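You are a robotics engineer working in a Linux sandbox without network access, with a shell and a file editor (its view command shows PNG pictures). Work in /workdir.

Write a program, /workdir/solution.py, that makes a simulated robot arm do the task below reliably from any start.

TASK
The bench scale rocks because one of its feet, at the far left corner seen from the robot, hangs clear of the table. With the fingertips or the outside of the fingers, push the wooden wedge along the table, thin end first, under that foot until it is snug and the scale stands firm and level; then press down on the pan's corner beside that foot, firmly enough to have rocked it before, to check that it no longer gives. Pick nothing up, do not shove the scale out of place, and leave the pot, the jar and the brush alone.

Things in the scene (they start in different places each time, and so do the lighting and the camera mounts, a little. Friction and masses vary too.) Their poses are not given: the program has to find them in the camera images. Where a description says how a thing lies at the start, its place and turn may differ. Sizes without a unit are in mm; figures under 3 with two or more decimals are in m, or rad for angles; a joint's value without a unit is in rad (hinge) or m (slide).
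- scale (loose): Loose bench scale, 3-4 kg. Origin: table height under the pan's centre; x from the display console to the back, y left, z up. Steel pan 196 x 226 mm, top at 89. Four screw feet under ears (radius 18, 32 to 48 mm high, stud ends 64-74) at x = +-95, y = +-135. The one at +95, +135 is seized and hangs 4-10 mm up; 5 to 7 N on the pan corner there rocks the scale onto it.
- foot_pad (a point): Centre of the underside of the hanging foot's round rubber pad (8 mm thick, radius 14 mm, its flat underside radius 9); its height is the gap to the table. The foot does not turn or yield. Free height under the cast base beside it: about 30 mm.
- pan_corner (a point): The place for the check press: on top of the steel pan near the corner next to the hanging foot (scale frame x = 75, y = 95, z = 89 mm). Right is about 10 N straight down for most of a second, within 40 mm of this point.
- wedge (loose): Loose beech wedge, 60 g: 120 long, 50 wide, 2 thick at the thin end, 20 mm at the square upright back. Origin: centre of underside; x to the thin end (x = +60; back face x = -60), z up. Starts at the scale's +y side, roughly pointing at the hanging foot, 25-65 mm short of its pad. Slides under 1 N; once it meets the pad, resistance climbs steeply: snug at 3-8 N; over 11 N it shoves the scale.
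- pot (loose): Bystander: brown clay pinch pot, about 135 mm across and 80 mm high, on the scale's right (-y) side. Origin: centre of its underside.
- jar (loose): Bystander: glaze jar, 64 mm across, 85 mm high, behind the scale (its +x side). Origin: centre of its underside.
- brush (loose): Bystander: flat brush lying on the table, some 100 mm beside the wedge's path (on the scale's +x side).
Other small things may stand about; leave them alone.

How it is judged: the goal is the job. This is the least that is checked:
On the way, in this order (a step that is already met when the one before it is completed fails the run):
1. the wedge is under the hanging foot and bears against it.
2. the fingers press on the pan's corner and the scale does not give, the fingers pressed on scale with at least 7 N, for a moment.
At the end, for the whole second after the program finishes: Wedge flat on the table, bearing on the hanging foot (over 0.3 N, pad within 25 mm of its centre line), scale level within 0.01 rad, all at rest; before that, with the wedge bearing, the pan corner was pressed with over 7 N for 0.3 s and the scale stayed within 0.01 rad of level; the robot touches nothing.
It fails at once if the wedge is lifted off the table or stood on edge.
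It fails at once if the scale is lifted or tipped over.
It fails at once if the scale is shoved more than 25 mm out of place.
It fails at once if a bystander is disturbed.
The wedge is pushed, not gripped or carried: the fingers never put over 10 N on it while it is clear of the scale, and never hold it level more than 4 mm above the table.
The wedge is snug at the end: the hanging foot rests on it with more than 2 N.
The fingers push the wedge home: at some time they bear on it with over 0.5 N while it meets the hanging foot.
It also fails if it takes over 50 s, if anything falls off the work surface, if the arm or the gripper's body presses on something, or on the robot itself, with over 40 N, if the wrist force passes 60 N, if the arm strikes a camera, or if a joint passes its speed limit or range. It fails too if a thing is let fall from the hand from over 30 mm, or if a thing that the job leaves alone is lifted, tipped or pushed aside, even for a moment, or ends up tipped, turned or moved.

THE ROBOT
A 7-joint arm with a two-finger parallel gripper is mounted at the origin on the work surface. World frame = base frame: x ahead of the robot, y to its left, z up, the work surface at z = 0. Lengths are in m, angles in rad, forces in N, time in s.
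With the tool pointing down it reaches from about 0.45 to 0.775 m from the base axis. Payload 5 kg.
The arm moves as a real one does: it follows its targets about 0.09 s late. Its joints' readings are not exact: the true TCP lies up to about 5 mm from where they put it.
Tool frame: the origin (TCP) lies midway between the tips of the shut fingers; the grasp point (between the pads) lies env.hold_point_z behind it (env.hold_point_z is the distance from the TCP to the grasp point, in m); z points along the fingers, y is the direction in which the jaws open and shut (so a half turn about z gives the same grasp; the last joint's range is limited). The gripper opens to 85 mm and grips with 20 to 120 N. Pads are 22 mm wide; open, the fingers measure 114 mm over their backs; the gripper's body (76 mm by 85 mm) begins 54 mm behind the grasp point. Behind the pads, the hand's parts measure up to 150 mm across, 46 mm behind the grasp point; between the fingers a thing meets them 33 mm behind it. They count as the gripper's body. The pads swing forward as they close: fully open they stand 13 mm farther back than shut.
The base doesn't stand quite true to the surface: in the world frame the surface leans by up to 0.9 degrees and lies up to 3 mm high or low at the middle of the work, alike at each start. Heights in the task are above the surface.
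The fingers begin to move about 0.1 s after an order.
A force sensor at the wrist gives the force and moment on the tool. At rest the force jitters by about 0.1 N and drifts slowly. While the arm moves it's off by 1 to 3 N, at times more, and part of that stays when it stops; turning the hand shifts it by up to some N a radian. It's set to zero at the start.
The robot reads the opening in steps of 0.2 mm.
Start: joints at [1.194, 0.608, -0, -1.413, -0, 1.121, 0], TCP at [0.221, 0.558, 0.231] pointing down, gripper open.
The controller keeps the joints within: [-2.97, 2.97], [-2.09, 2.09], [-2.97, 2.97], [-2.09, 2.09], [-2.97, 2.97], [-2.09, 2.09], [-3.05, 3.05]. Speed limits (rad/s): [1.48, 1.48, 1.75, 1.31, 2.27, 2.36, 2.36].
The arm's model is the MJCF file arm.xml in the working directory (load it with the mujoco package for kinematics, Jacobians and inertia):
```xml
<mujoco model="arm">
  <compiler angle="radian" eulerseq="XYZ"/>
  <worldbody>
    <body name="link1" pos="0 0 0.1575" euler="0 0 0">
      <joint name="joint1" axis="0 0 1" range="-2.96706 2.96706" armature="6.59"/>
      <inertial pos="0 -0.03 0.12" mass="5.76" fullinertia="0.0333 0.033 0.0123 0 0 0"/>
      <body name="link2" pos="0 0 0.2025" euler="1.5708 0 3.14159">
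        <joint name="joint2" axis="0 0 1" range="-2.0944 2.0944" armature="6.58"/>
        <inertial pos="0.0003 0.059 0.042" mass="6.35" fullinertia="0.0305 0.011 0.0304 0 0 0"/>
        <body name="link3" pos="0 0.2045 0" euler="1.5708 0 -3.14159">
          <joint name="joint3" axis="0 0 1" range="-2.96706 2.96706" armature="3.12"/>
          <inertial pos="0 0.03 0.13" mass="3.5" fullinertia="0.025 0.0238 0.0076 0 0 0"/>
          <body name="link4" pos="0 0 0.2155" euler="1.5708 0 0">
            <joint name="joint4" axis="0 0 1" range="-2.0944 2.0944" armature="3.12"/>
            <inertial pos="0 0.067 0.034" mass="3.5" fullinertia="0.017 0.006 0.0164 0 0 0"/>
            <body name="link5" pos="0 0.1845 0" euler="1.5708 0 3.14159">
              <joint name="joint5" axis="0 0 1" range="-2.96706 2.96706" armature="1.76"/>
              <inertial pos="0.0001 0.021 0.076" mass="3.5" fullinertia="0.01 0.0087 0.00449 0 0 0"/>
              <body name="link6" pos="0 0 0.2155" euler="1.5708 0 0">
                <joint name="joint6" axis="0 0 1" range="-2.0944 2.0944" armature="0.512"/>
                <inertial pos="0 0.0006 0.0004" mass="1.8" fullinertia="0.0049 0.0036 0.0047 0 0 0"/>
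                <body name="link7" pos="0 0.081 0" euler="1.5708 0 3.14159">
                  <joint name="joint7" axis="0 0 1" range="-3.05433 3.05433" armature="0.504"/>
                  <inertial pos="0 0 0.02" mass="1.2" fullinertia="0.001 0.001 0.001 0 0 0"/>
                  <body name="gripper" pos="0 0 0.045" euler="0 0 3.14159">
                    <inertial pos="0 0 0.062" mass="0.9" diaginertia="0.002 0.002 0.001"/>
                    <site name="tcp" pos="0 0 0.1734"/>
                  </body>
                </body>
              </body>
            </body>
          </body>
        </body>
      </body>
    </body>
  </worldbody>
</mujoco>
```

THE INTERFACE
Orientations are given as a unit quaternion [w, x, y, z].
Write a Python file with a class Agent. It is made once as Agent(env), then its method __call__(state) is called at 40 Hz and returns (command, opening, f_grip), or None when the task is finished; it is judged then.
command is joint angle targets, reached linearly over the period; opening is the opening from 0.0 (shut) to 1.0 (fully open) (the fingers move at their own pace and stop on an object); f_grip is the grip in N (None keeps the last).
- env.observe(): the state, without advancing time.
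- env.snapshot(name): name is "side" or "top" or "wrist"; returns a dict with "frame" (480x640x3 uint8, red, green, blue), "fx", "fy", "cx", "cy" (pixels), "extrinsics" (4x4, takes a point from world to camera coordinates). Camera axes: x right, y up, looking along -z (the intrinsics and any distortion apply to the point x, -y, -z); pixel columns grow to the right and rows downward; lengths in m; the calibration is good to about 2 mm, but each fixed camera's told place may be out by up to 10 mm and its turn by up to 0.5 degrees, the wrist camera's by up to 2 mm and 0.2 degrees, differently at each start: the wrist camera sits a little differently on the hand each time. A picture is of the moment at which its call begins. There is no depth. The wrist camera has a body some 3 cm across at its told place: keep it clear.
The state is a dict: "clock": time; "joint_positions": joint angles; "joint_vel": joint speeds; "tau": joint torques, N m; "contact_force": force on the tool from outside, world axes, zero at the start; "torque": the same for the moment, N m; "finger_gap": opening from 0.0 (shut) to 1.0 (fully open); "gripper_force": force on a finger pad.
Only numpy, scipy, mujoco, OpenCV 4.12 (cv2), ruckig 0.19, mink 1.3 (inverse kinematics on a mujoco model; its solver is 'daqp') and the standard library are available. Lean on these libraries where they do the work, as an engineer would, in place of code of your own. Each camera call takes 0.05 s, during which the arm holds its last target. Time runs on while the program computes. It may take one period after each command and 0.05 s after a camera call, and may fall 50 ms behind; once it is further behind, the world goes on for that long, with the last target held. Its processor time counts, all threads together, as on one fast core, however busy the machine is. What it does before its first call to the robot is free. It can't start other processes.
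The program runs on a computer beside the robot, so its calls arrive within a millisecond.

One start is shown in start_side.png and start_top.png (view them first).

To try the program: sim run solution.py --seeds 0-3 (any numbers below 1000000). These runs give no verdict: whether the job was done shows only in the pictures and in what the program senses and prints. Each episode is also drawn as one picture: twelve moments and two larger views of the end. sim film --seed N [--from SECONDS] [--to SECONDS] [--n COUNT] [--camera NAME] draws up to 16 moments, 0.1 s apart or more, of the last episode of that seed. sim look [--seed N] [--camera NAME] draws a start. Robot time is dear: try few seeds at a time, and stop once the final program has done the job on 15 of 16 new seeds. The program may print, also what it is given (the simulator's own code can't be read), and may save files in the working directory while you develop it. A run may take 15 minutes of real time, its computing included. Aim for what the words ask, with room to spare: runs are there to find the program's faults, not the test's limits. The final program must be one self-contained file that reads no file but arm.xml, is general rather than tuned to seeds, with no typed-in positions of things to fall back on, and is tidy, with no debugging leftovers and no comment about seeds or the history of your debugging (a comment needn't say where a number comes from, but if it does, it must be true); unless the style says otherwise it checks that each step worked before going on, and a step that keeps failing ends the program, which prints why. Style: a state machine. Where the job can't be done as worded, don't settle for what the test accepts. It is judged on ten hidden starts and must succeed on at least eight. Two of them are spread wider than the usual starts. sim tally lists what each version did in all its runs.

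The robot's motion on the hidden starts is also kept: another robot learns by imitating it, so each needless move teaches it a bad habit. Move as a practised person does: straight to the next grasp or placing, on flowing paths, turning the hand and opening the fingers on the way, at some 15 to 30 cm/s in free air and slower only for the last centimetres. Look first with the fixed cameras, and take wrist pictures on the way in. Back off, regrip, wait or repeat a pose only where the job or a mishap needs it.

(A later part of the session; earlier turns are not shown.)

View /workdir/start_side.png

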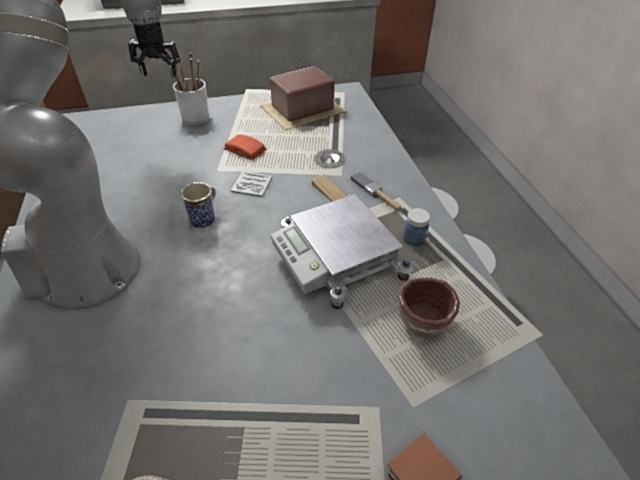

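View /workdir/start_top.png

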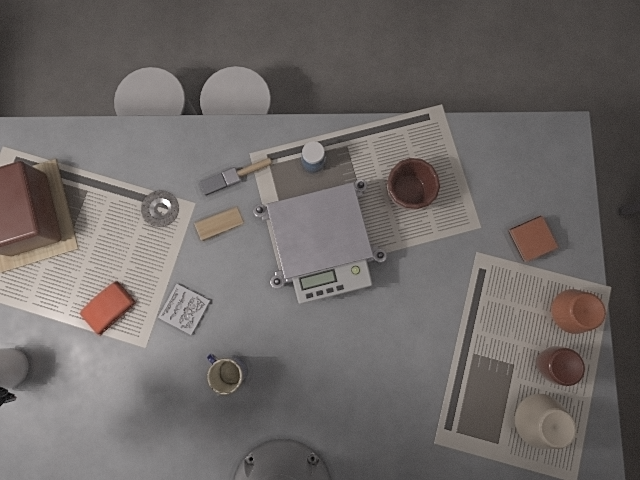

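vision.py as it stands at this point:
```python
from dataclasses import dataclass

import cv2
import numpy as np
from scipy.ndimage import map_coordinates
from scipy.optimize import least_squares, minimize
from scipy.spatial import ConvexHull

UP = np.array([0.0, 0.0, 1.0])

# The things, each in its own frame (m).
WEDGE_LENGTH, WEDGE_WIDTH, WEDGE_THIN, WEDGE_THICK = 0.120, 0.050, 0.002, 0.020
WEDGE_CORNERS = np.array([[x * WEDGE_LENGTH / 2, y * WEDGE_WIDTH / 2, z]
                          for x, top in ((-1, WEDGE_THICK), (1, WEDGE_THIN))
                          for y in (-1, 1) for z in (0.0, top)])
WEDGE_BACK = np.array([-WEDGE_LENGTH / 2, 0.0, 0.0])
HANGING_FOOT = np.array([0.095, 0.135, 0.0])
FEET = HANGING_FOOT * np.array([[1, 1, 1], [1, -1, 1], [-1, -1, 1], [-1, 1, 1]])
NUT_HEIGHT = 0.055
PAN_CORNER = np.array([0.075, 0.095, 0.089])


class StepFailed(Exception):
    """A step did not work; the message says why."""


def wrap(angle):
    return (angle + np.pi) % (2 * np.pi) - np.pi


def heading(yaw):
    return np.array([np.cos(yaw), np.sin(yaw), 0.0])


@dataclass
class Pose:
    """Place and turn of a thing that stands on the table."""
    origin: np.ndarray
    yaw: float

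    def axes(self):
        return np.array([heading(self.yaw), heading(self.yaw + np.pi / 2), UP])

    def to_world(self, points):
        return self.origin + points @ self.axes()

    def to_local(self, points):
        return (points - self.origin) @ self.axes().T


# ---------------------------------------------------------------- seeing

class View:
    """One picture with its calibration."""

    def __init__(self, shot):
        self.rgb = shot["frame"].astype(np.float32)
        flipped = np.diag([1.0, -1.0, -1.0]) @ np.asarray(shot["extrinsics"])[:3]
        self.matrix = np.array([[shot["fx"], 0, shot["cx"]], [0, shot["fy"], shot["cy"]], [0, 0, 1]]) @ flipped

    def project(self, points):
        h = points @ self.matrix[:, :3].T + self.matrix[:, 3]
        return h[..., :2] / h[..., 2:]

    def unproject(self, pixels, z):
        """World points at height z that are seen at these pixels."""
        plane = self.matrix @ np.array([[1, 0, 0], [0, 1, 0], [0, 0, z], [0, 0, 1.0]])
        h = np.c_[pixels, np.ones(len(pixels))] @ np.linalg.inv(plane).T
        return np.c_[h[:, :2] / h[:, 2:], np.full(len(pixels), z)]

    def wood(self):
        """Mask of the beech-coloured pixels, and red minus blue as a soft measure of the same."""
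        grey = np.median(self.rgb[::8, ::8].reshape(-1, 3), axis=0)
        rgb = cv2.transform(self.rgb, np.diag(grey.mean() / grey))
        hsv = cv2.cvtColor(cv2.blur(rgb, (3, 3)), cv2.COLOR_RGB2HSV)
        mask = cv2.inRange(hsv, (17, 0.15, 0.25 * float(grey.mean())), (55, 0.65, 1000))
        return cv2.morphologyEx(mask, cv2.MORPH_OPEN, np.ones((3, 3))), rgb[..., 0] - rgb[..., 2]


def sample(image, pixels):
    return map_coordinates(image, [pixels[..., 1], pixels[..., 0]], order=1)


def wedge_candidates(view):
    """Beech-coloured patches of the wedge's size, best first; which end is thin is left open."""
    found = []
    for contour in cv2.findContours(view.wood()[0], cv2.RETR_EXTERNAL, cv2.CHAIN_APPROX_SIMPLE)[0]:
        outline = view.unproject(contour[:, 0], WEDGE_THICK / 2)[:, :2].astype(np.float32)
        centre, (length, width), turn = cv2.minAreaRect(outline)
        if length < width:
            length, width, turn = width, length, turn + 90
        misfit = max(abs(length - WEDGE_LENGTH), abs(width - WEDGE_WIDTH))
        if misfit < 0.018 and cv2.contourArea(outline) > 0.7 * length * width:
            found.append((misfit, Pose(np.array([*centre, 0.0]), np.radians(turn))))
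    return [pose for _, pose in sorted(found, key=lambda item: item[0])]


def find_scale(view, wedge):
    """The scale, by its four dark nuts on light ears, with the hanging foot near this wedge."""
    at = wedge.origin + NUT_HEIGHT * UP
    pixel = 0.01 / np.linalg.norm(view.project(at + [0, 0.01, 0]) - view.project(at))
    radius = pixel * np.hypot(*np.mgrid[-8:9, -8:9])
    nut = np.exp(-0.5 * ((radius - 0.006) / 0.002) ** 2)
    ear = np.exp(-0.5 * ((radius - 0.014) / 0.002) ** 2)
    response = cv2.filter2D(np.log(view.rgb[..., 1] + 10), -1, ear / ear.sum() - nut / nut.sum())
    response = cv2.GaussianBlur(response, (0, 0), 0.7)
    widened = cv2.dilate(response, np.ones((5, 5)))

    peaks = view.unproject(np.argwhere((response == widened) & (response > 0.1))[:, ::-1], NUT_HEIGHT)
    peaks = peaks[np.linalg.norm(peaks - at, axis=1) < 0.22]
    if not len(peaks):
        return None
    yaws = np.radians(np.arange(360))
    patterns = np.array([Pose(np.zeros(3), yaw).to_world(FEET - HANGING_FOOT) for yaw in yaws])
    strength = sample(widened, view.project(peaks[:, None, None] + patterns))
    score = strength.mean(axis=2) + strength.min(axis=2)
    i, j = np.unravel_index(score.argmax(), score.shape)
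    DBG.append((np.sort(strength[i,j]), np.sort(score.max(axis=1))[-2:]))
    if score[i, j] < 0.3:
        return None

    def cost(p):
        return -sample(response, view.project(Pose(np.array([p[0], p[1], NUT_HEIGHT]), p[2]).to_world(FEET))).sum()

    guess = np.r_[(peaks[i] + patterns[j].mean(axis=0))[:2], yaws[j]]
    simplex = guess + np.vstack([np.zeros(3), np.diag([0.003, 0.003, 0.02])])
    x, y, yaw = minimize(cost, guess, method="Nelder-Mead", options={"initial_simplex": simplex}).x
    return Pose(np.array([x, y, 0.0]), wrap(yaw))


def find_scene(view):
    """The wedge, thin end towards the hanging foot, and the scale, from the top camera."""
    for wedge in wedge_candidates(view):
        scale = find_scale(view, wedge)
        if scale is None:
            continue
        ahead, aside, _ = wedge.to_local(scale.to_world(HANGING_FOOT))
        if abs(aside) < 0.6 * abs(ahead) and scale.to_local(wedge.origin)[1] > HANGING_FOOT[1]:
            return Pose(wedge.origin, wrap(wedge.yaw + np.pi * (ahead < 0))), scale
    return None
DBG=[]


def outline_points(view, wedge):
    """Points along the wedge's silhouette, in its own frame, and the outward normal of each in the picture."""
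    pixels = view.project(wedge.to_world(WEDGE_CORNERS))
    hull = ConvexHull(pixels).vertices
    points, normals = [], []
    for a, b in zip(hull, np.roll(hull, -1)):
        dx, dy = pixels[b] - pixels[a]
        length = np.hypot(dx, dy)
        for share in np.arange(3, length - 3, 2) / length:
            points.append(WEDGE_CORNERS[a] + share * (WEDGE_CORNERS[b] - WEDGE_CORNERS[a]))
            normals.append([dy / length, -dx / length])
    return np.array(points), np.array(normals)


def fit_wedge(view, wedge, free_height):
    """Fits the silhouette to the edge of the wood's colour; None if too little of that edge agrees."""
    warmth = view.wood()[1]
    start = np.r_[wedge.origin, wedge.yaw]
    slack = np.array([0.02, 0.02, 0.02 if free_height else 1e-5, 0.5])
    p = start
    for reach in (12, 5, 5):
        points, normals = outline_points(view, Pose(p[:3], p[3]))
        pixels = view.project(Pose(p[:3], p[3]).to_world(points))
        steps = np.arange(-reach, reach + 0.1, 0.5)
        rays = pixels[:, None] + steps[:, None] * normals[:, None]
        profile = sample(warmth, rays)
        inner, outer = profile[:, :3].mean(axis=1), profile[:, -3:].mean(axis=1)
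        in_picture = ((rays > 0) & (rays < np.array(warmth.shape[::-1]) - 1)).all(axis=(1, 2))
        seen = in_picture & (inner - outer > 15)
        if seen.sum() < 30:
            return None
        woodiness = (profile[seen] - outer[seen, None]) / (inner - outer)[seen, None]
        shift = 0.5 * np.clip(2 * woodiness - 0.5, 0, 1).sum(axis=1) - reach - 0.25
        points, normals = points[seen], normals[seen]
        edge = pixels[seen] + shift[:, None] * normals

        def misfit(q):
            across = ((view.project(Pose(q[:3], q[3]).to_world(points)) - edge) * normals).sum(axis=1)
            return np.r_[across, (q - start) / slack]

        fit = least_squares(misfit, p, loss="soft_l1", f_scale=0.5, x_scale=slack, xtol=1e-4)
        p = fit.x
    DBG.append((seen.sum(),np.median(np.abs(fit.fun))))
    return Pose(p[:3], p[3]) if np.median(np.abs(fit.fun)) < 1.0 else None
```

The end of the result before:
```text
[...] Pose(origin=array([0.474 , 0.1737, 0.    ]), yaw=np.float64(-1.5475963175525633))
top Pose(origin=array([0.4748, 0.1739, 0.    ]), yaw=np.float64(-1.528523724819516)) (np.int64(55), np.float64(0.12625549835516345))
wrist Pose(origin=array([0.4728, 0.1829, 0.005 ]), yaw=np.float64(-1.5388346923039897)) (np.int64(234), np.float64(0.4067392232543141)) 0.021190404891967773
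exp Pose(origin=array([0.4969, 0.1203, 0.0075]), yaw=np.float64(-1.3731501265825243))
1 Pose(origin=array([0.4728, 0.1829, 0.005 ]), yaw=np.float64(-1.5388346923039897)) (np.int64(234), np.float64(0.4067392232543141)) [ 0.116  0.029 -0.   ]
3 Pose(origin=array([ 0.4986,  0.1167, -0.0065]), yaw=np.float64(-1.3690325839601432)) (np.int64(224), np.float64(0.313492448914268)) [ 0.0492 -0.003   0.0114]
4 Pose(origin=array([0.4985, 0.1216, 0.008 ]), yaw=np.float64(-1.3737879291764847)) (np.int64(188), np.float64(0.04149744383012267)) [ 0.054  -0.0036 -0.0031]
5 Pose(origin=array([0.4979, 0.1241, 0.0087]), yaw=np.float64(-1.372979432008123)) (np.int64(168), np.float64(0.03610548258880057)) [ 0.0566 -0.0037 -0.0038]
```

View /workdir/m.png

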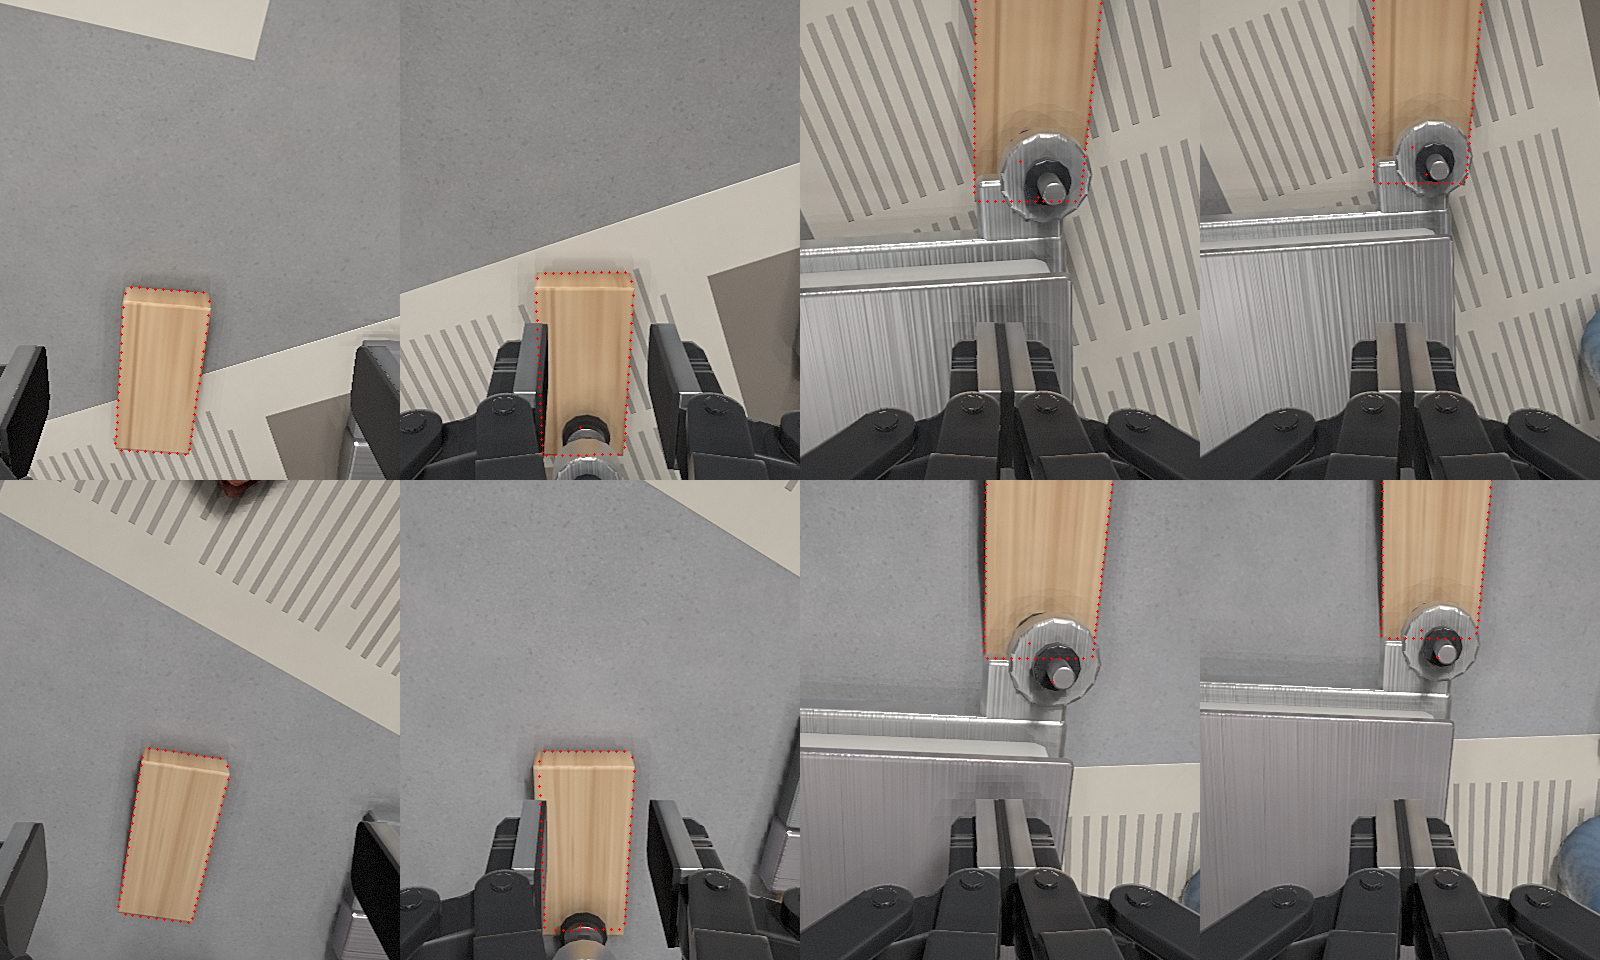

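```bash
cd /workdir; cat > t5.py <<'E'
from vision import *
import vision
import pickle,glob,time
np.set_printoptions(precision=4,suppress=True,linewidth=150)
F=sorted(glob.glob('data/p1_*'))
def straight(s,a,b):
    g=s['frame'].astype('f4').mean(2);a=np.array(a,float);b=np.array(b,float);d=(b-a)/np.linalg.norm(b-a);n=np.array([-d[1],d[0]])
    P=a+np.linspace(.03,.97,80)[:,None]*(b-a);st=np.arange(-7,7,.1)
    pr=sample(cv2.GaussianBlur(g,(0,0),1.2),P[:,None]+st[:,None]*n);gr=np.abs(np.gradient(pr,axis=1))**4
    E=P+((gr*st).sum(1)/gr.sum(1))[:,None]*n
    for k in(-.12,-.08,-.06,-.04,-.02,0,.02,.04):
        x=(E-[s['cx'],s['cy']])/s['fx'];x=x/(1+k*(x**2).sum(1))[:,None]*s['fx'];x-=x.mean(0);print(k,'%.3f'%(np.linalg.svd(x)[1][1]/80**.5),end=' | ')
    print()
sh=pickle.load(open(F[1],'rb'))[1];straight(sh[2],(0,17),(639,359));straight(sh[1],(145,30),(639,306))
straight(pickle.load(open(F[0],'rb'))[1][3],(76,318),(639,134))
for f in F:
  log,sh=pickle.load(open(f,'rb'))
  for k in (0,-.03,-.06,-.09):
    v=View(sh[1]);p0=v.project;c=np.array([sh[1]['cx'],sh[1]['cy']])
    def pr(P): x=(p0(P)-c)/533; return c+533*x*(1+k*(x**2).sum(-1))[...,None]
    v.project=pr;g=wedge_candidates(v)[0];print(k,fit_wedge(v,Pose(g.origin,g.yaw-np.pi),True),DBG[-1])
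E
python t5.py
```

```text
-0.12 0.711 | -0.08 0.463 | -0.06 0.342 | -0.04 0.224 | -0.02 0.112 | 0 0.051 | 0.02 0.138 | 0.04 0.247 | 
-0.12 0.912 | -0.08 0.598 | -0.06 0.443 | -0.04 0.291 | -0.02 0.143 | 0 0.041 | 0.02 0.164 | 0.04 0.308 | 
-0.12 0.077 | -0.08 0.075 | -0.06 0.075 | -0.04 0.074 | -0.02 0.074 | 0 0.073 | 0.02 0.072 | 0.04 0.072 | 
0 Pose(origin=array([0.6614, 0.0504, 0.0022]), yaw=np.float64(-1.7572720070560979)) (np.int64(226), np.float64(0.4845488009599158))
-0.03 Pose(origin=array([0.6614, 0.051 , 0.0037]), yaw=np.float64(-1.7572876406630678)) (np.int64(226), np.float64(0.3779669927592506))
-0.06 Pose(origin=array([0.6615, 0.0516, 0.0053]), yaw=np.float64(-1.7574154942404447)) (np.int64(226), np.float64(0.2643243932031434))
-0.09 Pose(origin=array([0.6616, 0.0523, 0.0069]), yaw=np.float64(-1.7574119391750809)) (np.int64(225), np.float64(0.13788685742221102))
0 Pose(origin=array([0.4728, 0.1829, 0.005 ]), yaw=np.float64(-1.5388404237163702)) (np.int64(234), np.float64(0.40636588800154394))
-0.03 Pose(origin=array([0.4726, 0.1834, 0.0062]), yaw=np.float64(-1.5380851686369894)) (np.int64(234), np.float64(0.32406472252141383))
-0.06 Pose(origin=array([0.4725, 0.1838, 0.0075]), yaw=np.float64(-1.5374708898939595)) (np.int64(233), np.float64(0.2410463517694425))
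-0.09 Pose(origin=array([0.4724, 0.1843, 0.0089]), yaw=np.float64(-1.536815775836052)) (np.int64(233), np.float64(0.1496171901539231))
```

```bash
cd /workdir; cat > solution.py <<'E'
"""Wedge the hanging foot of a bench scale, then press on the pan to check that it stands firm.

The top camera finds the wedge and the scale, and a wrist picture on the way down ties both to the
hand. Two parted fingertips push the wedge's back along the line to the foot, which also turns the
wedge onto that line. The wrist force tells when it is snug and sets the check press.
"""
from collections import Counter, deque
from dataclasses import dataclass
from enum import Enum, auto

import cv2
import mink
import mujoco
import numpy as np
from ruckig import InputParameter, OutputParameter, Result, Ruckig
from scipy.interpolate import BPoly, make_interp_spline
from scipy.ndimage import map_coordinates
from scipy.optimize import least_squares, minimize
from scipy.spatial import ConvexHull

DT = 0.025
UP = np.array([0.0, 0.0, 1.0])

# The things, each in its own frame (m).
WEDGE_LENGTH, WEDGE_WIDTH, WEDGE_THIN, WEDGE_THICK = 0.120, 0.050, 0.002, 0.020
WEDGE_CORNERS = np.array([[x * WEDGE_LENGTH / 2, y * WEDGE_WIDTH / 2, z]
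                          for x, top in ((-1, WEDGE_THICK), (1, WEDGE_THIN))
                          for y in (-1, 1) for z in (0.0, top)])
WEDGE_BACK = np.array([-WEDGE_LENGTH / 2, 0.0, 0.0])
HANGING_FOOT = np.array([0.095, 0.135, 0.0])
FEET = HANGING_FOOT * np.array([[1, 1, 1], [1, -1, 1], [-1, -1, 1], [-1, 1, 1]])
NUT_HEIGHT = 0.055
EAR_RADIUS = 0.018
PAN_CORNER = np.array([0.075, 0.095, 0.089])

# The hand.
LAG_TICKS = 4
GRIP = 20.0
PAD_HALF_WIDTH = 0.011
PUSH_OPENING = 0.030 / 0.085

# The moves (m, m/s).
VIEW_HEIGHT, VIEW_SETBACK = 0.17, 0.045   # from here the wrist camera sees the whole wedge
PUSH_HEIGHT = 0.008
FEEL_FROM, FEEL_TO = 0.124, 0.058         # wedge's back to the foot: spans gaps of 3 to 12 mm
HOVER_HEIGHT, TOUCH_HEIGHT = 0.018, 0.004  # above the pan
FREE_SPEED, VIEW_SPEED, SLIDE_SPEED, SEAT_SPEED = 0.28, 0.12, 0.07, 0.015
HOVER_SPEED, TOUCH_SPEED = 0.04, 0.005

# The forces (N, N/m).
TOUCH_FORCE, BUMP_FORCE, OVERLOAD = 1.0, 10.0, 25.0
SNUG_FORCE, WEDGE_STIFFNESS = 6.5, 2200.0
PRESS_FORCE, PAN_STIFFNESS = 10.0, 22000.0
PRESS_TIME = 0.8
MAX_GIVE = 0.001

MAX_TRIES = 3


class StepFailed(Exception):
    """A step did not work; the message says why."""


def wrap(angle):
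    return (angle + np.pi) % (2 * np.pi) - np.pi


def heading(yaw):
    return np.array([np.cos(yaw), np.sin(yaw), 0.0])


@dataclass
class Pose:
    """Place and turn of an upright frame on the table."""
    origin: np.ndarray
    yaw: float

    def axes(self):
        return np.array([heading(self.yaw), heading(self.yaw + np.pi / 2), UP])

    def to_world(self, points):
        return self.origin + points @ self.axes()

    def to_local(self, points):
        return (points - self.origin) @ self.axes().T


# ---------------------------------------------------------------- seeing

class View:
    """One picture, white-balanced on its median colour, with its calibration."""

    def __init__(self, shot):
        rgb = shot["frame"].astype(np.float32)
        grey = np.median(rgb[::8, ::8].reshape(-1, 3), axis=0) + 1
        self.rgb = cv2.transform(rgb, np.diag(grey.mean() / grey))
        lens = np.array([[shot["fx"], 0, shot["cx"]], [0, shot["fy"], shot["cy"]], [0, 0, 1]])
        self.matrix = lens @ np.diag([1.0, -1.0, -1.0]) @ np.asarray(shot["extrinsics"])[:3]

    def project(self, points):
        h = points @ self.matrix[:, :3].T + self.matrix[:, 3]
        return h[..., :2] / h[..., 2:]

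    def unproject(self, pixels, z):
        """The world points at height z that are seen at these pixels."""
        plane = self.matrix @ np.array([[1, 0, 0], [0, 1, 0], [0, 0, z], [0, 0, 1.0]])
        h = np.c_[pixels, np.ones(len(pixels))] @ np.linalg.inv(plane).T
        return np.c_[h[:, :2] / h[:, 2:], np.full(len(pixels), z)]


def sample(image, pixels):
    return map_coordinates(image, [pixels[..., 1], pixels[..., 0]], order=1)


def wedge_candidates(view):
    """Beech-coloured rectangles of the wedge's size; which end is the thin one is left open."""
    hsv = cv2.cvtColor(cv2.blur(view.rgb, (3, 3)), cv2.COLOR_RGB2HSV)
    for saturation in (0.15, 0.10, 0.21):
        mask = cv2.inRange(hsv, (17, saturation, 25), (55, 0.7, 1000))
        mask = cv2.morphologyEx(mask, cv2.MORPH_OPEN, np.ones((3, 3)))
        for contour in cv2.findContours(mask, cv2.RETR_EXTERNAL, cv2.CHAIN_APPROX_SIMPLE)[0]:
            if cv2.contourArea(contour) < 200:
                continue
            outline = view.unproject(contour[:, 0], WEDGE_THICK / 2)[:, :2].astype(np.float32)
            centre, (length, width), turn = cv2.minAreaRect(outline)
            if length < width:
                length, width, turn = width, length, turn + 90
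            misfit = max(abs(length - WEDGE_LENGTH), abs(width - WEDGE_WIDTH))
            if misfit < 0.018 and cv2.contourArea(outline) > 0.7 * length * width:
                yield Pose(np.array([*centre, 0.0]), np.radians(turn))


def outline_points(view, wedge):
    """Points along the wedge's silhouette, in its own frame, and their outward normals in the picture."""
    pixels = view.project(wedge.to_world(WEDGE_CORNERS))
    hull = ConvexHull(pixels).vertices
    points, normals = [], []
    for a, b in zip(hull, np.roll(hull, -1)):
        dx, dy = pixels[b] - pixels[a]
        length = np.hypot(dx, dy)
        for share in np.arange(3, length - 3, 2) / length:
            points.append(WEDGE_CORNERS[a] + share * (WEDGE_CORNERS[b] - WEDGE_CORNERS[a]))
            normals.append([dy / length, -dx / length])
    return np.array(points), np.array(normals)


def fit_wedge(view, guess, free_height, up_to=np.inf):
    """Fits the silhouette, from the back to x = up_to, to the edge of the wood's colour; None if it fits badly."""
    warmth = view.rgb[..., 0] - view.rgb[..., 2]
    start = best = np.r_[guess.origin, guess.yaw]
    slack = np.array([0.005, 0.005, 0.02 if free_height else 1e-5, 0.5])

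    def misfit(p, points, edge, normals):
        across = ((view.project(Pose(p[:3], p[3]).to_world(points)) - edge) * normals).sum(axis=1)
        return np.r_[across, (p - start) / slack]

    for reach in (12, 5, 5):
        wedge = Pose(best[:3], best[3])
        points, normals = outline_points(view, wedge)
        pixels = view.project(wedge.to_world(points))
        rays = pixels[:, None] + np.arange(-reach + 0.25, reach, 0.5)[:, None] * normals[:, None]
        profile = sample(warmth, rays)
        inner, outer = profile[:, :3].mean(axis=1), profile[:, -3:].mean(axis=1)
        in_picture = ((rays > 0) & (rays < np.array(warmth.shape[::-1]) - 1)).all(axis=(1, 2))
        seen = in_picture & (inner - outer > 12) & (points[:, 0] < up_to)
        if seen.sum() < 25:
            return None
        woodiness = (profile[seen] - outer[seen, None]) / (inner - outer)[seen, None]
        wood_share = np.clip(2 * woodiness - 0.5, 0, 1).mean(axis=1)
        edge = pixels[seen] + reach * (2 * wood_share - 1)[:, None] * normals[seen]
        fit = least_squares(misfit, best, args=(points[seen], edge, normals[seen]),
                            loss="soft_l1", f_scale=0.5, x_scale=slack, xtol=1e-5)
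        best = fit.x
    return Pose(best[:3], best[3]) if np.median(np.abs(fit.fun)) < 1.0 else None


def find_scale(view, wedge):
    """The scale, by its four dark nuts on light ears, with the hanging foot near this wedge; or None."""
    at = wedge.origin + NUT_HEIGHT * UP
    pixel_size = 0.01 / np.linalg.norm(view.project(at + [0, 0.01, 0]) - view.project(at))
    radius = pixel_size * np.hypot(*np.mgrid[-8:9, -8:9])
    nut = np.exp(-0.5 * ((radius - 0.006) / 0.002) ** 2)
    ear = np.exp(-0.5 * ((radius - 0.014) / 0.002) ** 2)
    response = cv2.filter2D(np.log(view.rgb[..., 1] + 10), -1, ear / ear.sum() - nut / nut.sum())
    response = cv2.GaussianBlur(response, (0, 0), 0.7)
    widened = cv2.dilate(response, np.ones((5, 5)))

    peaks = view.unproject(np.argwhere((response == widened) & (response > 0.1))[:, ::-1], NUT_HEIGHT)
    ahead, aside, _ = np.abs(wedge.to_local(peaks)).T
    peaks = peaks[(ahead > WEDGE_LENGTH / 2) & (ahead < 0.2) & (aside < 0.7 * ahead)]
    if not len(peaks):
        return None
    yaws = np.radians(np.arange(360))
    patterns = np.array([Pose(np.zeros(3), yaw).to_world(FEET - HANGING_FOOT) for yaw in yaws])
    strength = sample(widened, view.project(peaks[:, None, None] + patterns))
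    score = strength.mean(axis=2) + strength.min(axis=2)
    i, j = np.unravel_index(score.argmax(), score.shape)
    if score[i, j] < 0.4:
        return None

    def cost(p):
        nuts = Pose(np.array([p[0], p[1], NUT_HEIGHT]), p[2]).to_world(FEET)
        return -sample(response, view.project(nuts)).sum()

    guess = np.r_[(peaks[i] + patterns[j].mean(axis=0))[:2], yaws[j]]
    simplex = guess + np.vstack([np.zeros(3), np.diag([0.003, 0.003, 0.02])])
    x, y, yaw = minimize(cost, guess, method="Nelder-Mead", options={"initial_simplex": simplex}).x
    return Pose(np.array([x, y, 0.0]), wrap(yaw))


def find_scene(view):
    """The wedge, thin end towards the hanging foot, and the scale, in the top picture; or None."""
    for patch in wedge_candidates(view):
        scale = find_scale(view, patch)
        if scale is None or scale.to_local(patch.origin)[1] < HANGING_FOOT[1]:
            continue
        if patch.to_local(scale.to_world(HANGING_FOOT))[0] < 0:
            patch.yaw += np.pi
        wedge = fit_wedge(view, patch, free_height=False)
        if wedge is not None:
            return wedge, scale
    return None


def find_wedge_again(view, expected):
    """The wedge and the table's height in a wrist picture; or None.

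    The thin end is left out so that the height comes from the width, which a lean of the table hardly alters.
    """
    for patch in wedge_candidates(view):
        if np.linalg.norm(patch.origin - expected.origin) > 0.05:
            continue
        patch.yaw = expected.yaw + wrap(2 * (patch.yaw - expected.yaw)) / 2
        wedge = fit_wedge(view, patch, free_height=True, up_to=0.45 * WEDGE_LENGTH)
        if wedge is not None and abs(wedge.origin[2]) < 0.025:
            return wedge
    return None


# ---------------------------------------------------------------- moving

class Arm:
    """Kinematics with the hand pointing down. A hand pose is (x, y, z, yaw); the camera trails that heading."""

    def __init__(self):
        model = mujoco.MjModel.from_xml_path("arm.xml")
        self.configuration = mink.Configuration(model)
        self.hand = mink.FrameTask("tcp", "site", position_cost=1.0, orientation_cost=0.5)
        self.elbow_up = mink.PostureTask(model, cost=np.array([0, 0, 0.05, 0, 0, 0, 0]))
        self.elbow_up.set_target(np.zeros(model.nq))
        self.limits = [mink.ConfigurationLimit(model)]

    def hand_pose(self, joints):
        self.configuration.update(np.array(joints))
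        frame = self.configuration.get_transform_frame_to_world("tcp", "site").as_matrix()
        return np.r_[frame[:3, 3], np.arctan2(-frame[1, 0], -frame[0, 0])]

    def joints_for(self, pose, near):
        turn = np.column_stack([-heading(pose[3]), heading(pose[3] + np.pi / 2), -UP])
        self.hand.set_target(mink.SE3.from_rotation_and_translation(mink.SO3.from_matrix(turn), pose[:3]))
        self.configuration.update(near)
        for _ in range(2):
            speed = mink.solve_ik(self.configuration, [self.hand, self.elbow_up], DT, "daqp",
                                  damping=1e-5, limits=self.limits)
            self.configuration.integrate_inplace(speed, DT)
        return self.configuration.q.copy()


def shifted(pose, offset):
    return pose + np.r_[offset, 0.0]


def stroke(controls, start_speed, top_speed, end_speed):
    """Hand poses, one a tick, along a Bezier curve, with limited speed, acceleration and jerk along it."""
    poses = BPoly(np.array(controls)[:, None], [0, 1])(np.linspace(0, 1, 400))
    run = np.r_[0, np.cumsum(np.linalg.norm(np.diff(poses[:, :3], axis=0), axis=1))]
    curve = make_interp_spline(run, poses, k=1)
    timer, now, following = Ruckig(1, DT), InputParameter(1), OutputParameter(1)
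    now.current_position, now.current_velocity = [0.0], [start_speed]
    now.target_position, now.target_velocity = [run[-1]], [end_speed]
    now.max_velocity, now.max_acceleration, now.max_jerk = [top_speed], [0.6], [4.0]
    result = Result.Working
    while result == Result.Working:
        result = timer.update(now, following)
        following.pass_to_input(now)
        yield curve(now.current_position[0])


class Feeler:
    """Creeps in one direction until the fingers touch, then brings the load to the wanted force."""

    def __init__(self, direction, speed, force, stiffness):
        self.direction, self.speed, self.force, self.stiffness = direction, speed, force, stiffness
        self.unloaded = []
        self.pending = deque([speed * DT] * LAG_TICKS, maxlen=LAG_TICKS)  # steps the arm has yet to follow
        self.load = 0.0

    def step(self, wrist_force):
        """The next shift of the hand's target. The sensor's zero is taken during the first ticks."""
        reading = -wrist_force @ self.direction
        if len(self.unloaded) < 10:
            self.unloaded.append(reading)
        self.load = reading - np.median(self.unloaded[-7:])
        if self.load > OVERLOAD:
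            raise StepFailed(f"the load on the fingers jumped to {self.load:.0f} N")
        advance = self.speed * DT
        if self.load > TOUCH_FORCE:
            advance = min(advance, 0.5 * ((self.force - self.load) / self.stiffness - sum(self.pending)))
        self.pending.append(advance)
        return advance * self.direction


# ---------------------------------------------------------------- the job

class State(Enum):
    SURVEY = auto()
    APPROACH = auto()
    AIM = auto()
    SLIDE = auto()
    SEAT = auto()
    CROSS = auto()
    INSPECT = auto()
    PRESS = auto()
    GO_BACK = auto()
    WITHDRAW = auto()
    DONE = auto()


class Agent:
    """State machine. Each state is a generator that yields once a tick and returns the next state."""

    def __init__(self, env):
        cv2.setNumThreads(1)
        self.env = env
        self.arm = Arm()
        self.handlers = {
            State.SURVEY: self.survey, State.APPROACH: self.approach, State.AIM: self.aim,
            State.SLIDE: self.slide, State.SEAT: self.seat, State.CROSS: self.cross,
            State.INSPECT: self.inspect, State.PRESS: self.press, State.GO_BACK: self.go_back,
            State.WITHDRAW: self.withdraw,
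        }
        self.state, self.running = State.SURVEY, self.survey()
        self.failures = Counter()
        self.joints = np.array(env.observe()["joint_positions"])  # commanded
        self.target = self.arm.hand_pose(self.joints)
        self.velocity = np.zeros(3)
        self.opening = 1.0
        self.hand, self.force = self.target, np.zeros(3)  # measured
        self.wedge = self.scale = None
        self.line = None  # from the wedge's back, where it started, towards the hanging foot

    def __call__(self, state):
        self.hand = self.arm.hand_pose(state["joint_positions"])
        self.force = np.asarray(state["contact_force"])
        before = self.target
        while self.state is not State.DONE:
            try:
                next(self.running)
            except StopIteration as finished:
                self.enter(finished.value)
            except StepFailed as why:
                print(f"Giving up in {self.state.name}: {why}.")
                self.enter(State.WITHDRAW)
            else:
                self.velocity = (self.target - before)[:3] / DT
                self.joints = self.arm.joints_for(self.target, self.joints)
                return self.joints, self.opening, GRIP
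        return None

    def enter(self, state):
        self.state = state
        if state is not State.DONE:
            self.running = self.handlers[state]()

    def note_failure(self, why):
        self.failures[self.state] += 1
        if self.failures[self.state] >= MAX_TRIES:
            raise StepFailed(f"{why} ({MAX_TRIES} tries)")
        print(f"{self.state.name}: {why}; trying again.")

    def set_scene(self, wedge, scale):
        self.wedge, self.scale = wedge, scale
        back = wedge.to_world(WEDGE_BACK)
        dx, dy, _ = scale.to_world(HANGING_FOOT) - back
        self.line = Pose(back, self.target[3] + wrap(np.arctan2(dy, dx) - self.target[3]))

    def along(self, point):
        return self.line.to_local(point[:3])[0]

    def on_line(self, along, height):
        return np.r_[self.line.to_world(np.array([along, 0.0, height])), self.line.yaw]

    def over_pan(self, height):
        return np.r_[self.scale.to_world(PAN_CORNER + height * UP), self.line.yaw]

    def short_of_foot(self, distance):
        """How far along the line the hand is when the wedge's back is this far from the foot."""
        return self.along(self.scale.to_world(HANGING_FOOT)) - distance - PAD_HALF_WIDTH

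    def coasted(self, seconds):
        return shifted(self.target, self.velocity * seconds)

    def travel(self, controls, top_speed, end_speed=0.0):
        """Carries on from the present motion along a curve on which no resistance is expected."""
        zero = self.force
        for self.target in stroke([self.target, *controls], np.linalg.norm(self.velocity), top_speed, end_speed):
            yield
            if min(np.linalg.norm(self.force - zero), np.linalg.norm(self.force)) > BUMP_FORCE:
                raise StepFailed("the hand ran into something")

    # The states.

    def survey(self):
        """Finds the wedge and the scale with the top camera."""
        while (scene := find_scene(View(self.env.snapshot("top")))) is None:
            self.note_failure("the top camera shows no wedge that points at the scale's hanging foot")
            yield
        self.set_scene(*scene)
        return State.APPROACH

    def approach(self):
        """Swings over to above the wedge's back, turning the hand square to the push."""
        yield from self.travel([self.on_line(-VIEW_SETBACK - 0.02, VIEW_HEIGHT + 0.07),
                                self.on_line(-VIEW_SETBACK, VIEW_HEIGHT)], FREE_SPEED, VIEW_SPEED)
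        return State.AIM

    def aim(self):
        """Shifts the whole scene by the difference between the wrist camera's wedge and the top camera's."""
        while (wedge := find_wedge_again(View(self.env.snapshot("wrist")), self.wedge)) is None:
            self.note_failure("the wrist camera does not show the wedge")
            wider_view = shifted(self.target, 0.02 * UP + 0.015 * heading(self.line.yaw))
            yield from self.travel([self.coasted(0.2), wider_view], SLIDE_SPEED)
        self.set_scene(wedge, Pose(self.scale.origin + wedge.origin - self.wedge.origin, self.scale.yaw))
        return State.SLIDE

    def slide(self):
        """Curves down behind the wedge and pushes it to just short of where it can meet the pad."""
        self.opening = PUSH_OPENING
        yield from self.travel([self.coasted(0.3), self.on_line(-0.042, 0.03), self.on_line(-0.04, PUSH_HEIGHT),
                                self.on_line(-0.02, PUSH_HEIGHT)], 0.18, SLIDE_SPEED)
        yield from self.travel([self.on_line(max(self.short_of_foot(FEEL_FROM), 0.0), PUSH_HEIGHT)],
                               SLIDE_SPEED, SEAT_SPEED)
        return State.SEAT

    def seat(self):
        """Pushes on by feel until the wedge is snug."""
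        feeler = Feeler(heading(self.line.yaw), SEAT_SPEED, SNUG_FORCE, WEDGE_STIFFNESS)
        snug_ticks = 0
        for _ in range(round(8.0 / DT)):
            self.target = shifted(self.target, feeler.step(self.force))
            yield
            if self.along(self.hand) > self.short_of_foot(FEEL_TO):
                raise StepFailed("the wedge went in all the way without bearing on the foot")
            snug_ticks = snug_ticks + 1 if feeler.load > SNUG_FORCE - 0.7 else 0
            if snug_ticks >= LAG_TICKS:
                centre = self.on_line(self.along(self.hand) + PAD_HALF_WIDTH + WEDGE_LENGTH / 2, 0.0)
                self.wedge = Pose(centre[:3], self.line.yaw)
                print(f"The wedge is snug at {feeler.load:.1f} N.")
                return State.CROSS
        raise StepFailed("the wedge never became snug")

    def cross(self):
        """Eases off the wedge and arcs over the foot's stud to the pan's corner, shutting the fingers."""
        behind = self.along(self.target) - 0.015
        arc = [self.on_line(behind, PUSH_HEIGHT + 0.003), self.on_line(behind, 0.17),
               self.over_pan(0.075), self.over_pan(HOVER_HEIGHT)]
        for _ in self.travel(arc, 0.22, HOVER_SPEED):
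            if self.hand[2] > self.wedge.origin[2] + WEDGE_THICK:
                self.opening = 0.0
            yield
        return State.INSPECT

    def inspect(self):
        """Looks back at the wedge under the foot while sinking to the pan; this also refines the pan's height."""
        foot = self.scale.to_world(HANGING_FOOT)
        clear_of_ear = self.wedge.to_local(foot)[0] - 1.2 * EAR_RADIUS
        wedge = fit_wedge(View(self.env.snapshot("wrist")), self.wedge, free_height=True, up_to=clear_of_ear)
        rise = 0.005
        if wedge is None:
            print("The wedge is not clear in the picture; the press must tell.")
        else:
            aside = abs(wedge.to_local(foot)[1])
            if aside > WEDGE_WIDTH / 2:
                raise StepFailed("the wedge lies beside the foot")
            print(f"The foot is {1000 * aside:.0f} mm from the wedge's centre line.")
            rise = np.clip(wedge.origin[2] - self.scale.origin[2], -rise, rise)
        yield from self.travel([self.over_pan(TOUCH_HEIGHT + rise)], HOVER_SPEED, TOUCH_SPEED)
        return State.PRESS

    def press(self):
        """Presses on the pan's corner and measures how far it sinks."""
        feeler = Feeler(-UP, TOUCH_SPEED, PRESS_FORCE, PAN_STIFFNESS)
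        touch_height, held = self.hand[2], 0.0
        for _ in range(round(8.0 / DT)):
            self.target = shifted(self.target, feeler.step(self.force))
            if feeler.load < TOUCH_FORCE:
                touch_height = self.hand[2]
            if touch_height < self.over_pan(-0.018)[2]:
                raise StepFailed("the fingers did not meet the pan")
            give = touch_height - self.hand[2]
            if give > MAX_GIVE:
                self.note_failure("the scale still rocks")
                return State.GO_BACK
            held = held + DT if feeler.load > 0.85 * PRESS_FORCE else 0.0
            if held >= PRESS_TIME:
                print(f"The scale stands firm: the hand sank {1000 * give:.1f} mm under {feeler.load:.1f} N.")
                return State.WITHDRAW
            yield
        raise StepFailed("the press never reached a steady force")

    def go_back(self):
        """Returns from the pan to behind the wedge, to push it home again."""
        behind = self.along(self.wedge.to_world(WEDGE_BACK)) - PAD_HALF_WIDTH - 0.015
        yield from self.travel([self.over_pan(0.09), self.on_line(behind - 0.015, 0.17),
                                self.on_line(behind - 0.015, PUSH_HEIGHT), self.on_line(behind, PUSH_HEIGHT)],
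                               0.22, SEAT_SPEED)
        return State.SEAT

    def withdraw(self):
        """Takes the hand off whatever it touches and raises it clear."""
        beside_wedge = self.wedge is not None and self.hand[2] < self.wedge.origin[2] + WEDGE_THICK
        away = shifted(self.hand, 0.01 * (-heading(self.hand[3]) if beside_wedge else UP))
        for self.target in stroke([self.hand, away, shifted(away, 0.03 * UP)], 0.0, 0.15, 0.0):
            yield
        for _ in range(LAG_TICKS):
            yield
        return State.DONE
E
cat > dev_tail.py <<'E'

import pickle
_A=Agent
class _Env:
    def __init__(s,e): s.e=e; s.shots=[]
    def observe(s): return s.e.observe()
    def snapshot(s,n): s.shots.append(s.e.snapshot(n)); return s.shots[-1]
class Agent(_A):
    def __init__(s,env): super().__init__(_Env(env)); s.log=[]
    def __call__(s,st):
        r=super().__call__(st)
        s.log.append((s.state.name,st,s.target.copy(),s.hand.copy()))
        if r is None:
            s.env.snapshot('wrist');s.env.snapshot('top')
            k=int(s.env.shots[0]['frame'].sum());print('id',k)
            pickle.dump((s.log,s.env.shots,[(p.origin,p.yaw) for p in (s.wedge,s.scale,s.line)]),open('data/r_%d.pkl'%k,'wb'))
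        return r
E
cat > an.py <<'E'
from solution import *
import pickle,sys
np.set_printoptions(precision=1,suppress=True,linewidth=200)
for f in sys.argv[1:]:
    log,sh,P=pickle.load(open(f,'rb'));w,c,L=[Pose(*p) for p in P]
    tag=np.array([l[0] for l in log]);t=np.array([l[1]['clock'] for l in log]);F=np.array([l[1]['contact_force'] for l in log]);H=np.array([l[3] for l in log])
    print(f,[(str(tag[i]),round(float(t[i]),2)) for i in range(len(t)) if i==0 or tag[i]!=tag[i-1]],'gaps',np.diff(t)[np.diff(t)>.03]*1e3)
    for e in np.where((tag[:-1]=='SEAT')&(tag[1:]!='SEAT'))[0]:
        print(' seat F',(-F@heading(L.yaw))[e-20:e+10]); print('  back-foot',(L.to_local(c.to_world(HANGING_FOOT))[0]-L.to_local(H[e-20:e+10,:3])[:,0]-.011)*1e3)
    p=np.where((tag=='PRESS')&(F[:,2]>2))[0];print(' press',F[p[0]-3:p[0]+40,2]);print('  table z %.1f'%(c.origin[2]*1e3),'touch',c.to_local(H[p[0],:3])*1e3,'creep mm %.1f'%((H[tag=='PRESS'][0,2]-H[p[0],2])*1e3))
    l=c.to_local(H[tag=='CROSS',:3]);print('  min z over stud/pan %.0f'%(l[l[:,1]<.135+.018+.012,2].min()*1e3))
E
cat solution.py dev_tail.py > dev.py; sim run dev.py --seeds 4-7; python an.py data/r_*
```

```text
seed 4: ran (13.45 s)
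  peaks (forces smoothed over 0.04 s; joint_speed as a share of its limit): {'wrist_N': 10.76, 'joint_speed': 0.34}
  printed:
    The wedge is snug at 5.9 N.
    The foot is 3 mm from the wedge's centre line.
    The scale stands firm: the hand sank 0.2 mm under 10.2 N.
    id 94419867
seed 5: ran (14.12 s)
  peaks (forces smoothed over 0.04 s; joint_speed as a share of its limit): {'wrist_N': 6.65, 'joint_speed': 0.35}
  printed:
    Giving up in SEAT: the wedge never became snug.
    id 94641247
seed 6: ran (13.0 s)
  peaks (forces smoothed over 0.04 s; joint_speed as a share of its limit): {'wrist_N': 10.49, 'joint_speed': 0.36}
  printed:
    The wedge is snug at 5.8 N.
    The foot is 3 mm from the wedge's centre line.
    The scale stands firm: the hand sank 0.2 mm under 10.1 N.
    id 100126344
seed 7: ran (14.75 s)
  peaks (forces smoothed over 0.04 s; joint_speed as a share of its limit): {'wrist_N': 5.58, 'joint_speed': 0.38}
  printed:
    Giving up in SEAT: the wedge never became snug.
    id 98067633
seed 4 drawn, picture: /workdir/pics/film_10_4.png
seed 5 drawn, picture: /workdir/pics/film_10_5.png
seed 6 drawn, picture: /workdir/pics/film_10_6.png
seed 7 drawn, picture: /workdir/pics/film_10_7.png
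4 run
data/r_100126344.pkl [('APPROACH', 0.0), ('SLIDE', 2.25), ('SEAT', 4.5), ('CROSS', 6.17), ('INSPECT', 7.78), ('PRESS', 8.3), ('WITHDRAW', 10.8), ('DONE', 11.6)] gaps [75. 75. 75.]
 seat F [ 0.5  0.4  0.6  0.6  0.5  0.3  0.5  0.7  0.9  1.5  2.2  2.9  3.6  4.3  4.7  5.   5.6  6.1  6.2  6.3  6.1  6.2  6.4  6.1  5.8  4.6  2.6  0.4 -0.1 -0. ]
  back-foot [107.8 107.4 107.  106.7 106.3 105.9 105.5 105.2 104.8 104.5 104.1 103.8 103.5 103.2 103.  102.8 102.7 102.6 102.5 102.4 102.4 102.3 102.3 102.3 102.3 102.4 102.5 102.6 102.8 103.1]
 press [ 0.2  0.3  0.2  3.   6.4  8.6  8.5  7.4  7.1  7.7  9.3 10.   9.8  9.   8.7  9.1  9.9 10.4 10.2  9.6  9.3  9.7 10.1 10.4 10.2  9.9  9.6  9.9 10.2 10.4 10.1 10.   9.9 10.1 10.2 10.2 10.2 10.   9.9
 10.1 10.2 10.2 10.1]
  table z 10.5 touch [75.  95.  84.1] creep mm 8.3
  min z over stud/pan 113
data/r_94419867.pkl [('APPROACH', 0.0), ('SLIDE', 2.3), ('SEAT', 4.35), ('CROSS', 7.45), ('INSPECT', 9.0), ('PRESS', 9.5), ('WITHDRAW', 11.25), ('DONE', 12.05)] gaps [75. 75. 75.]
 seat F [ 0.4  0.3 -0.   0.   0.2  0.3  0.3  0.6  1.   1.5  2.4  3.   3.6  4.4  4.9  5.4  5.9  6.1  6.3  6.4  6.2  6.3  6.5  6.3  5.9  5.   3.1  0.6 -0.4 -0. ]
  back-foot [86.5 86.2 85.8 85.4 85.  84.7 84.3 83.9 83.6 83.2 82.9 82.6 82.2 82.  81.7 81.6 81.4 81.4 81.3 81.2 81.2 81.2 81.1 81.1 81.1 81.2 81.3 81.4 81.5 81.9]
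 press [ 0.2  0.1  0.   2.6  7.3 10.6 11.   9.5  8.1  8.1  9.6 11.1 11.3 10.3  9.3  9.  10.  10.8 11.  10.3  9.5  9.3 10.1 10.7 10.8 10.3  9.7  9.6 10.  10.7 10.6 10.2  9.9  9.8 10.1 10.5 10.6 10.3 10.
  9.8 10.1 10.4 10.6]
  table z 4.5 touch [75.  95.  88.8] creep mm 4.5
  min z over stud/pan 112
data/r_94641247.pkl [('APPROACH', 0.0), ('SLIDE', 1.93), ('SEAT', 3.98), ('WITHDRAW', 11.97), ('DONE', 12.72)] gaps [75. 75.]
 seat F [ 4.5  5.   6.3  5.5  4.3  4.3  4.6  5.8  6.   4.7  4.1  4.6  5.5  6.1  5.   4.1  4.5  5.   6.   5.5  4.4  4.4  4.7  4.7  3.5  2.3  0.6 -0.6 -0.8 -1.1]
  back-foot [71.5 71.5 71.4 71.2 71.1 71.  71.  70.9 70.8 70.6 70.5 70.5 70.5 70.3 70.2 70.  70.  70.  69.9 69.7 69.5 69.4 69.4 69.4 69.6 69.6 69.7 69.8 70.1 70.7]
Traceback (most recent call last):
  File "/workdir/an.py", line 10, in <module>
    p=np.where((tag=='PRESS')&(F[:,2]>2))[0];print(' press',F[p[0]-3:p[0]+40,2]);print('  table z %.1f'%(c.origin[2]*1e3),'touch',c.to_local(H[p[0],:3])*1e3,'creep mm %.1f'%((H[tag=='PRESS'][0,2]-H[p[0],2])*1e3))
                                                              ~^^^
IndexError: index 0 is out of bounds for axis 0 with size 0
```

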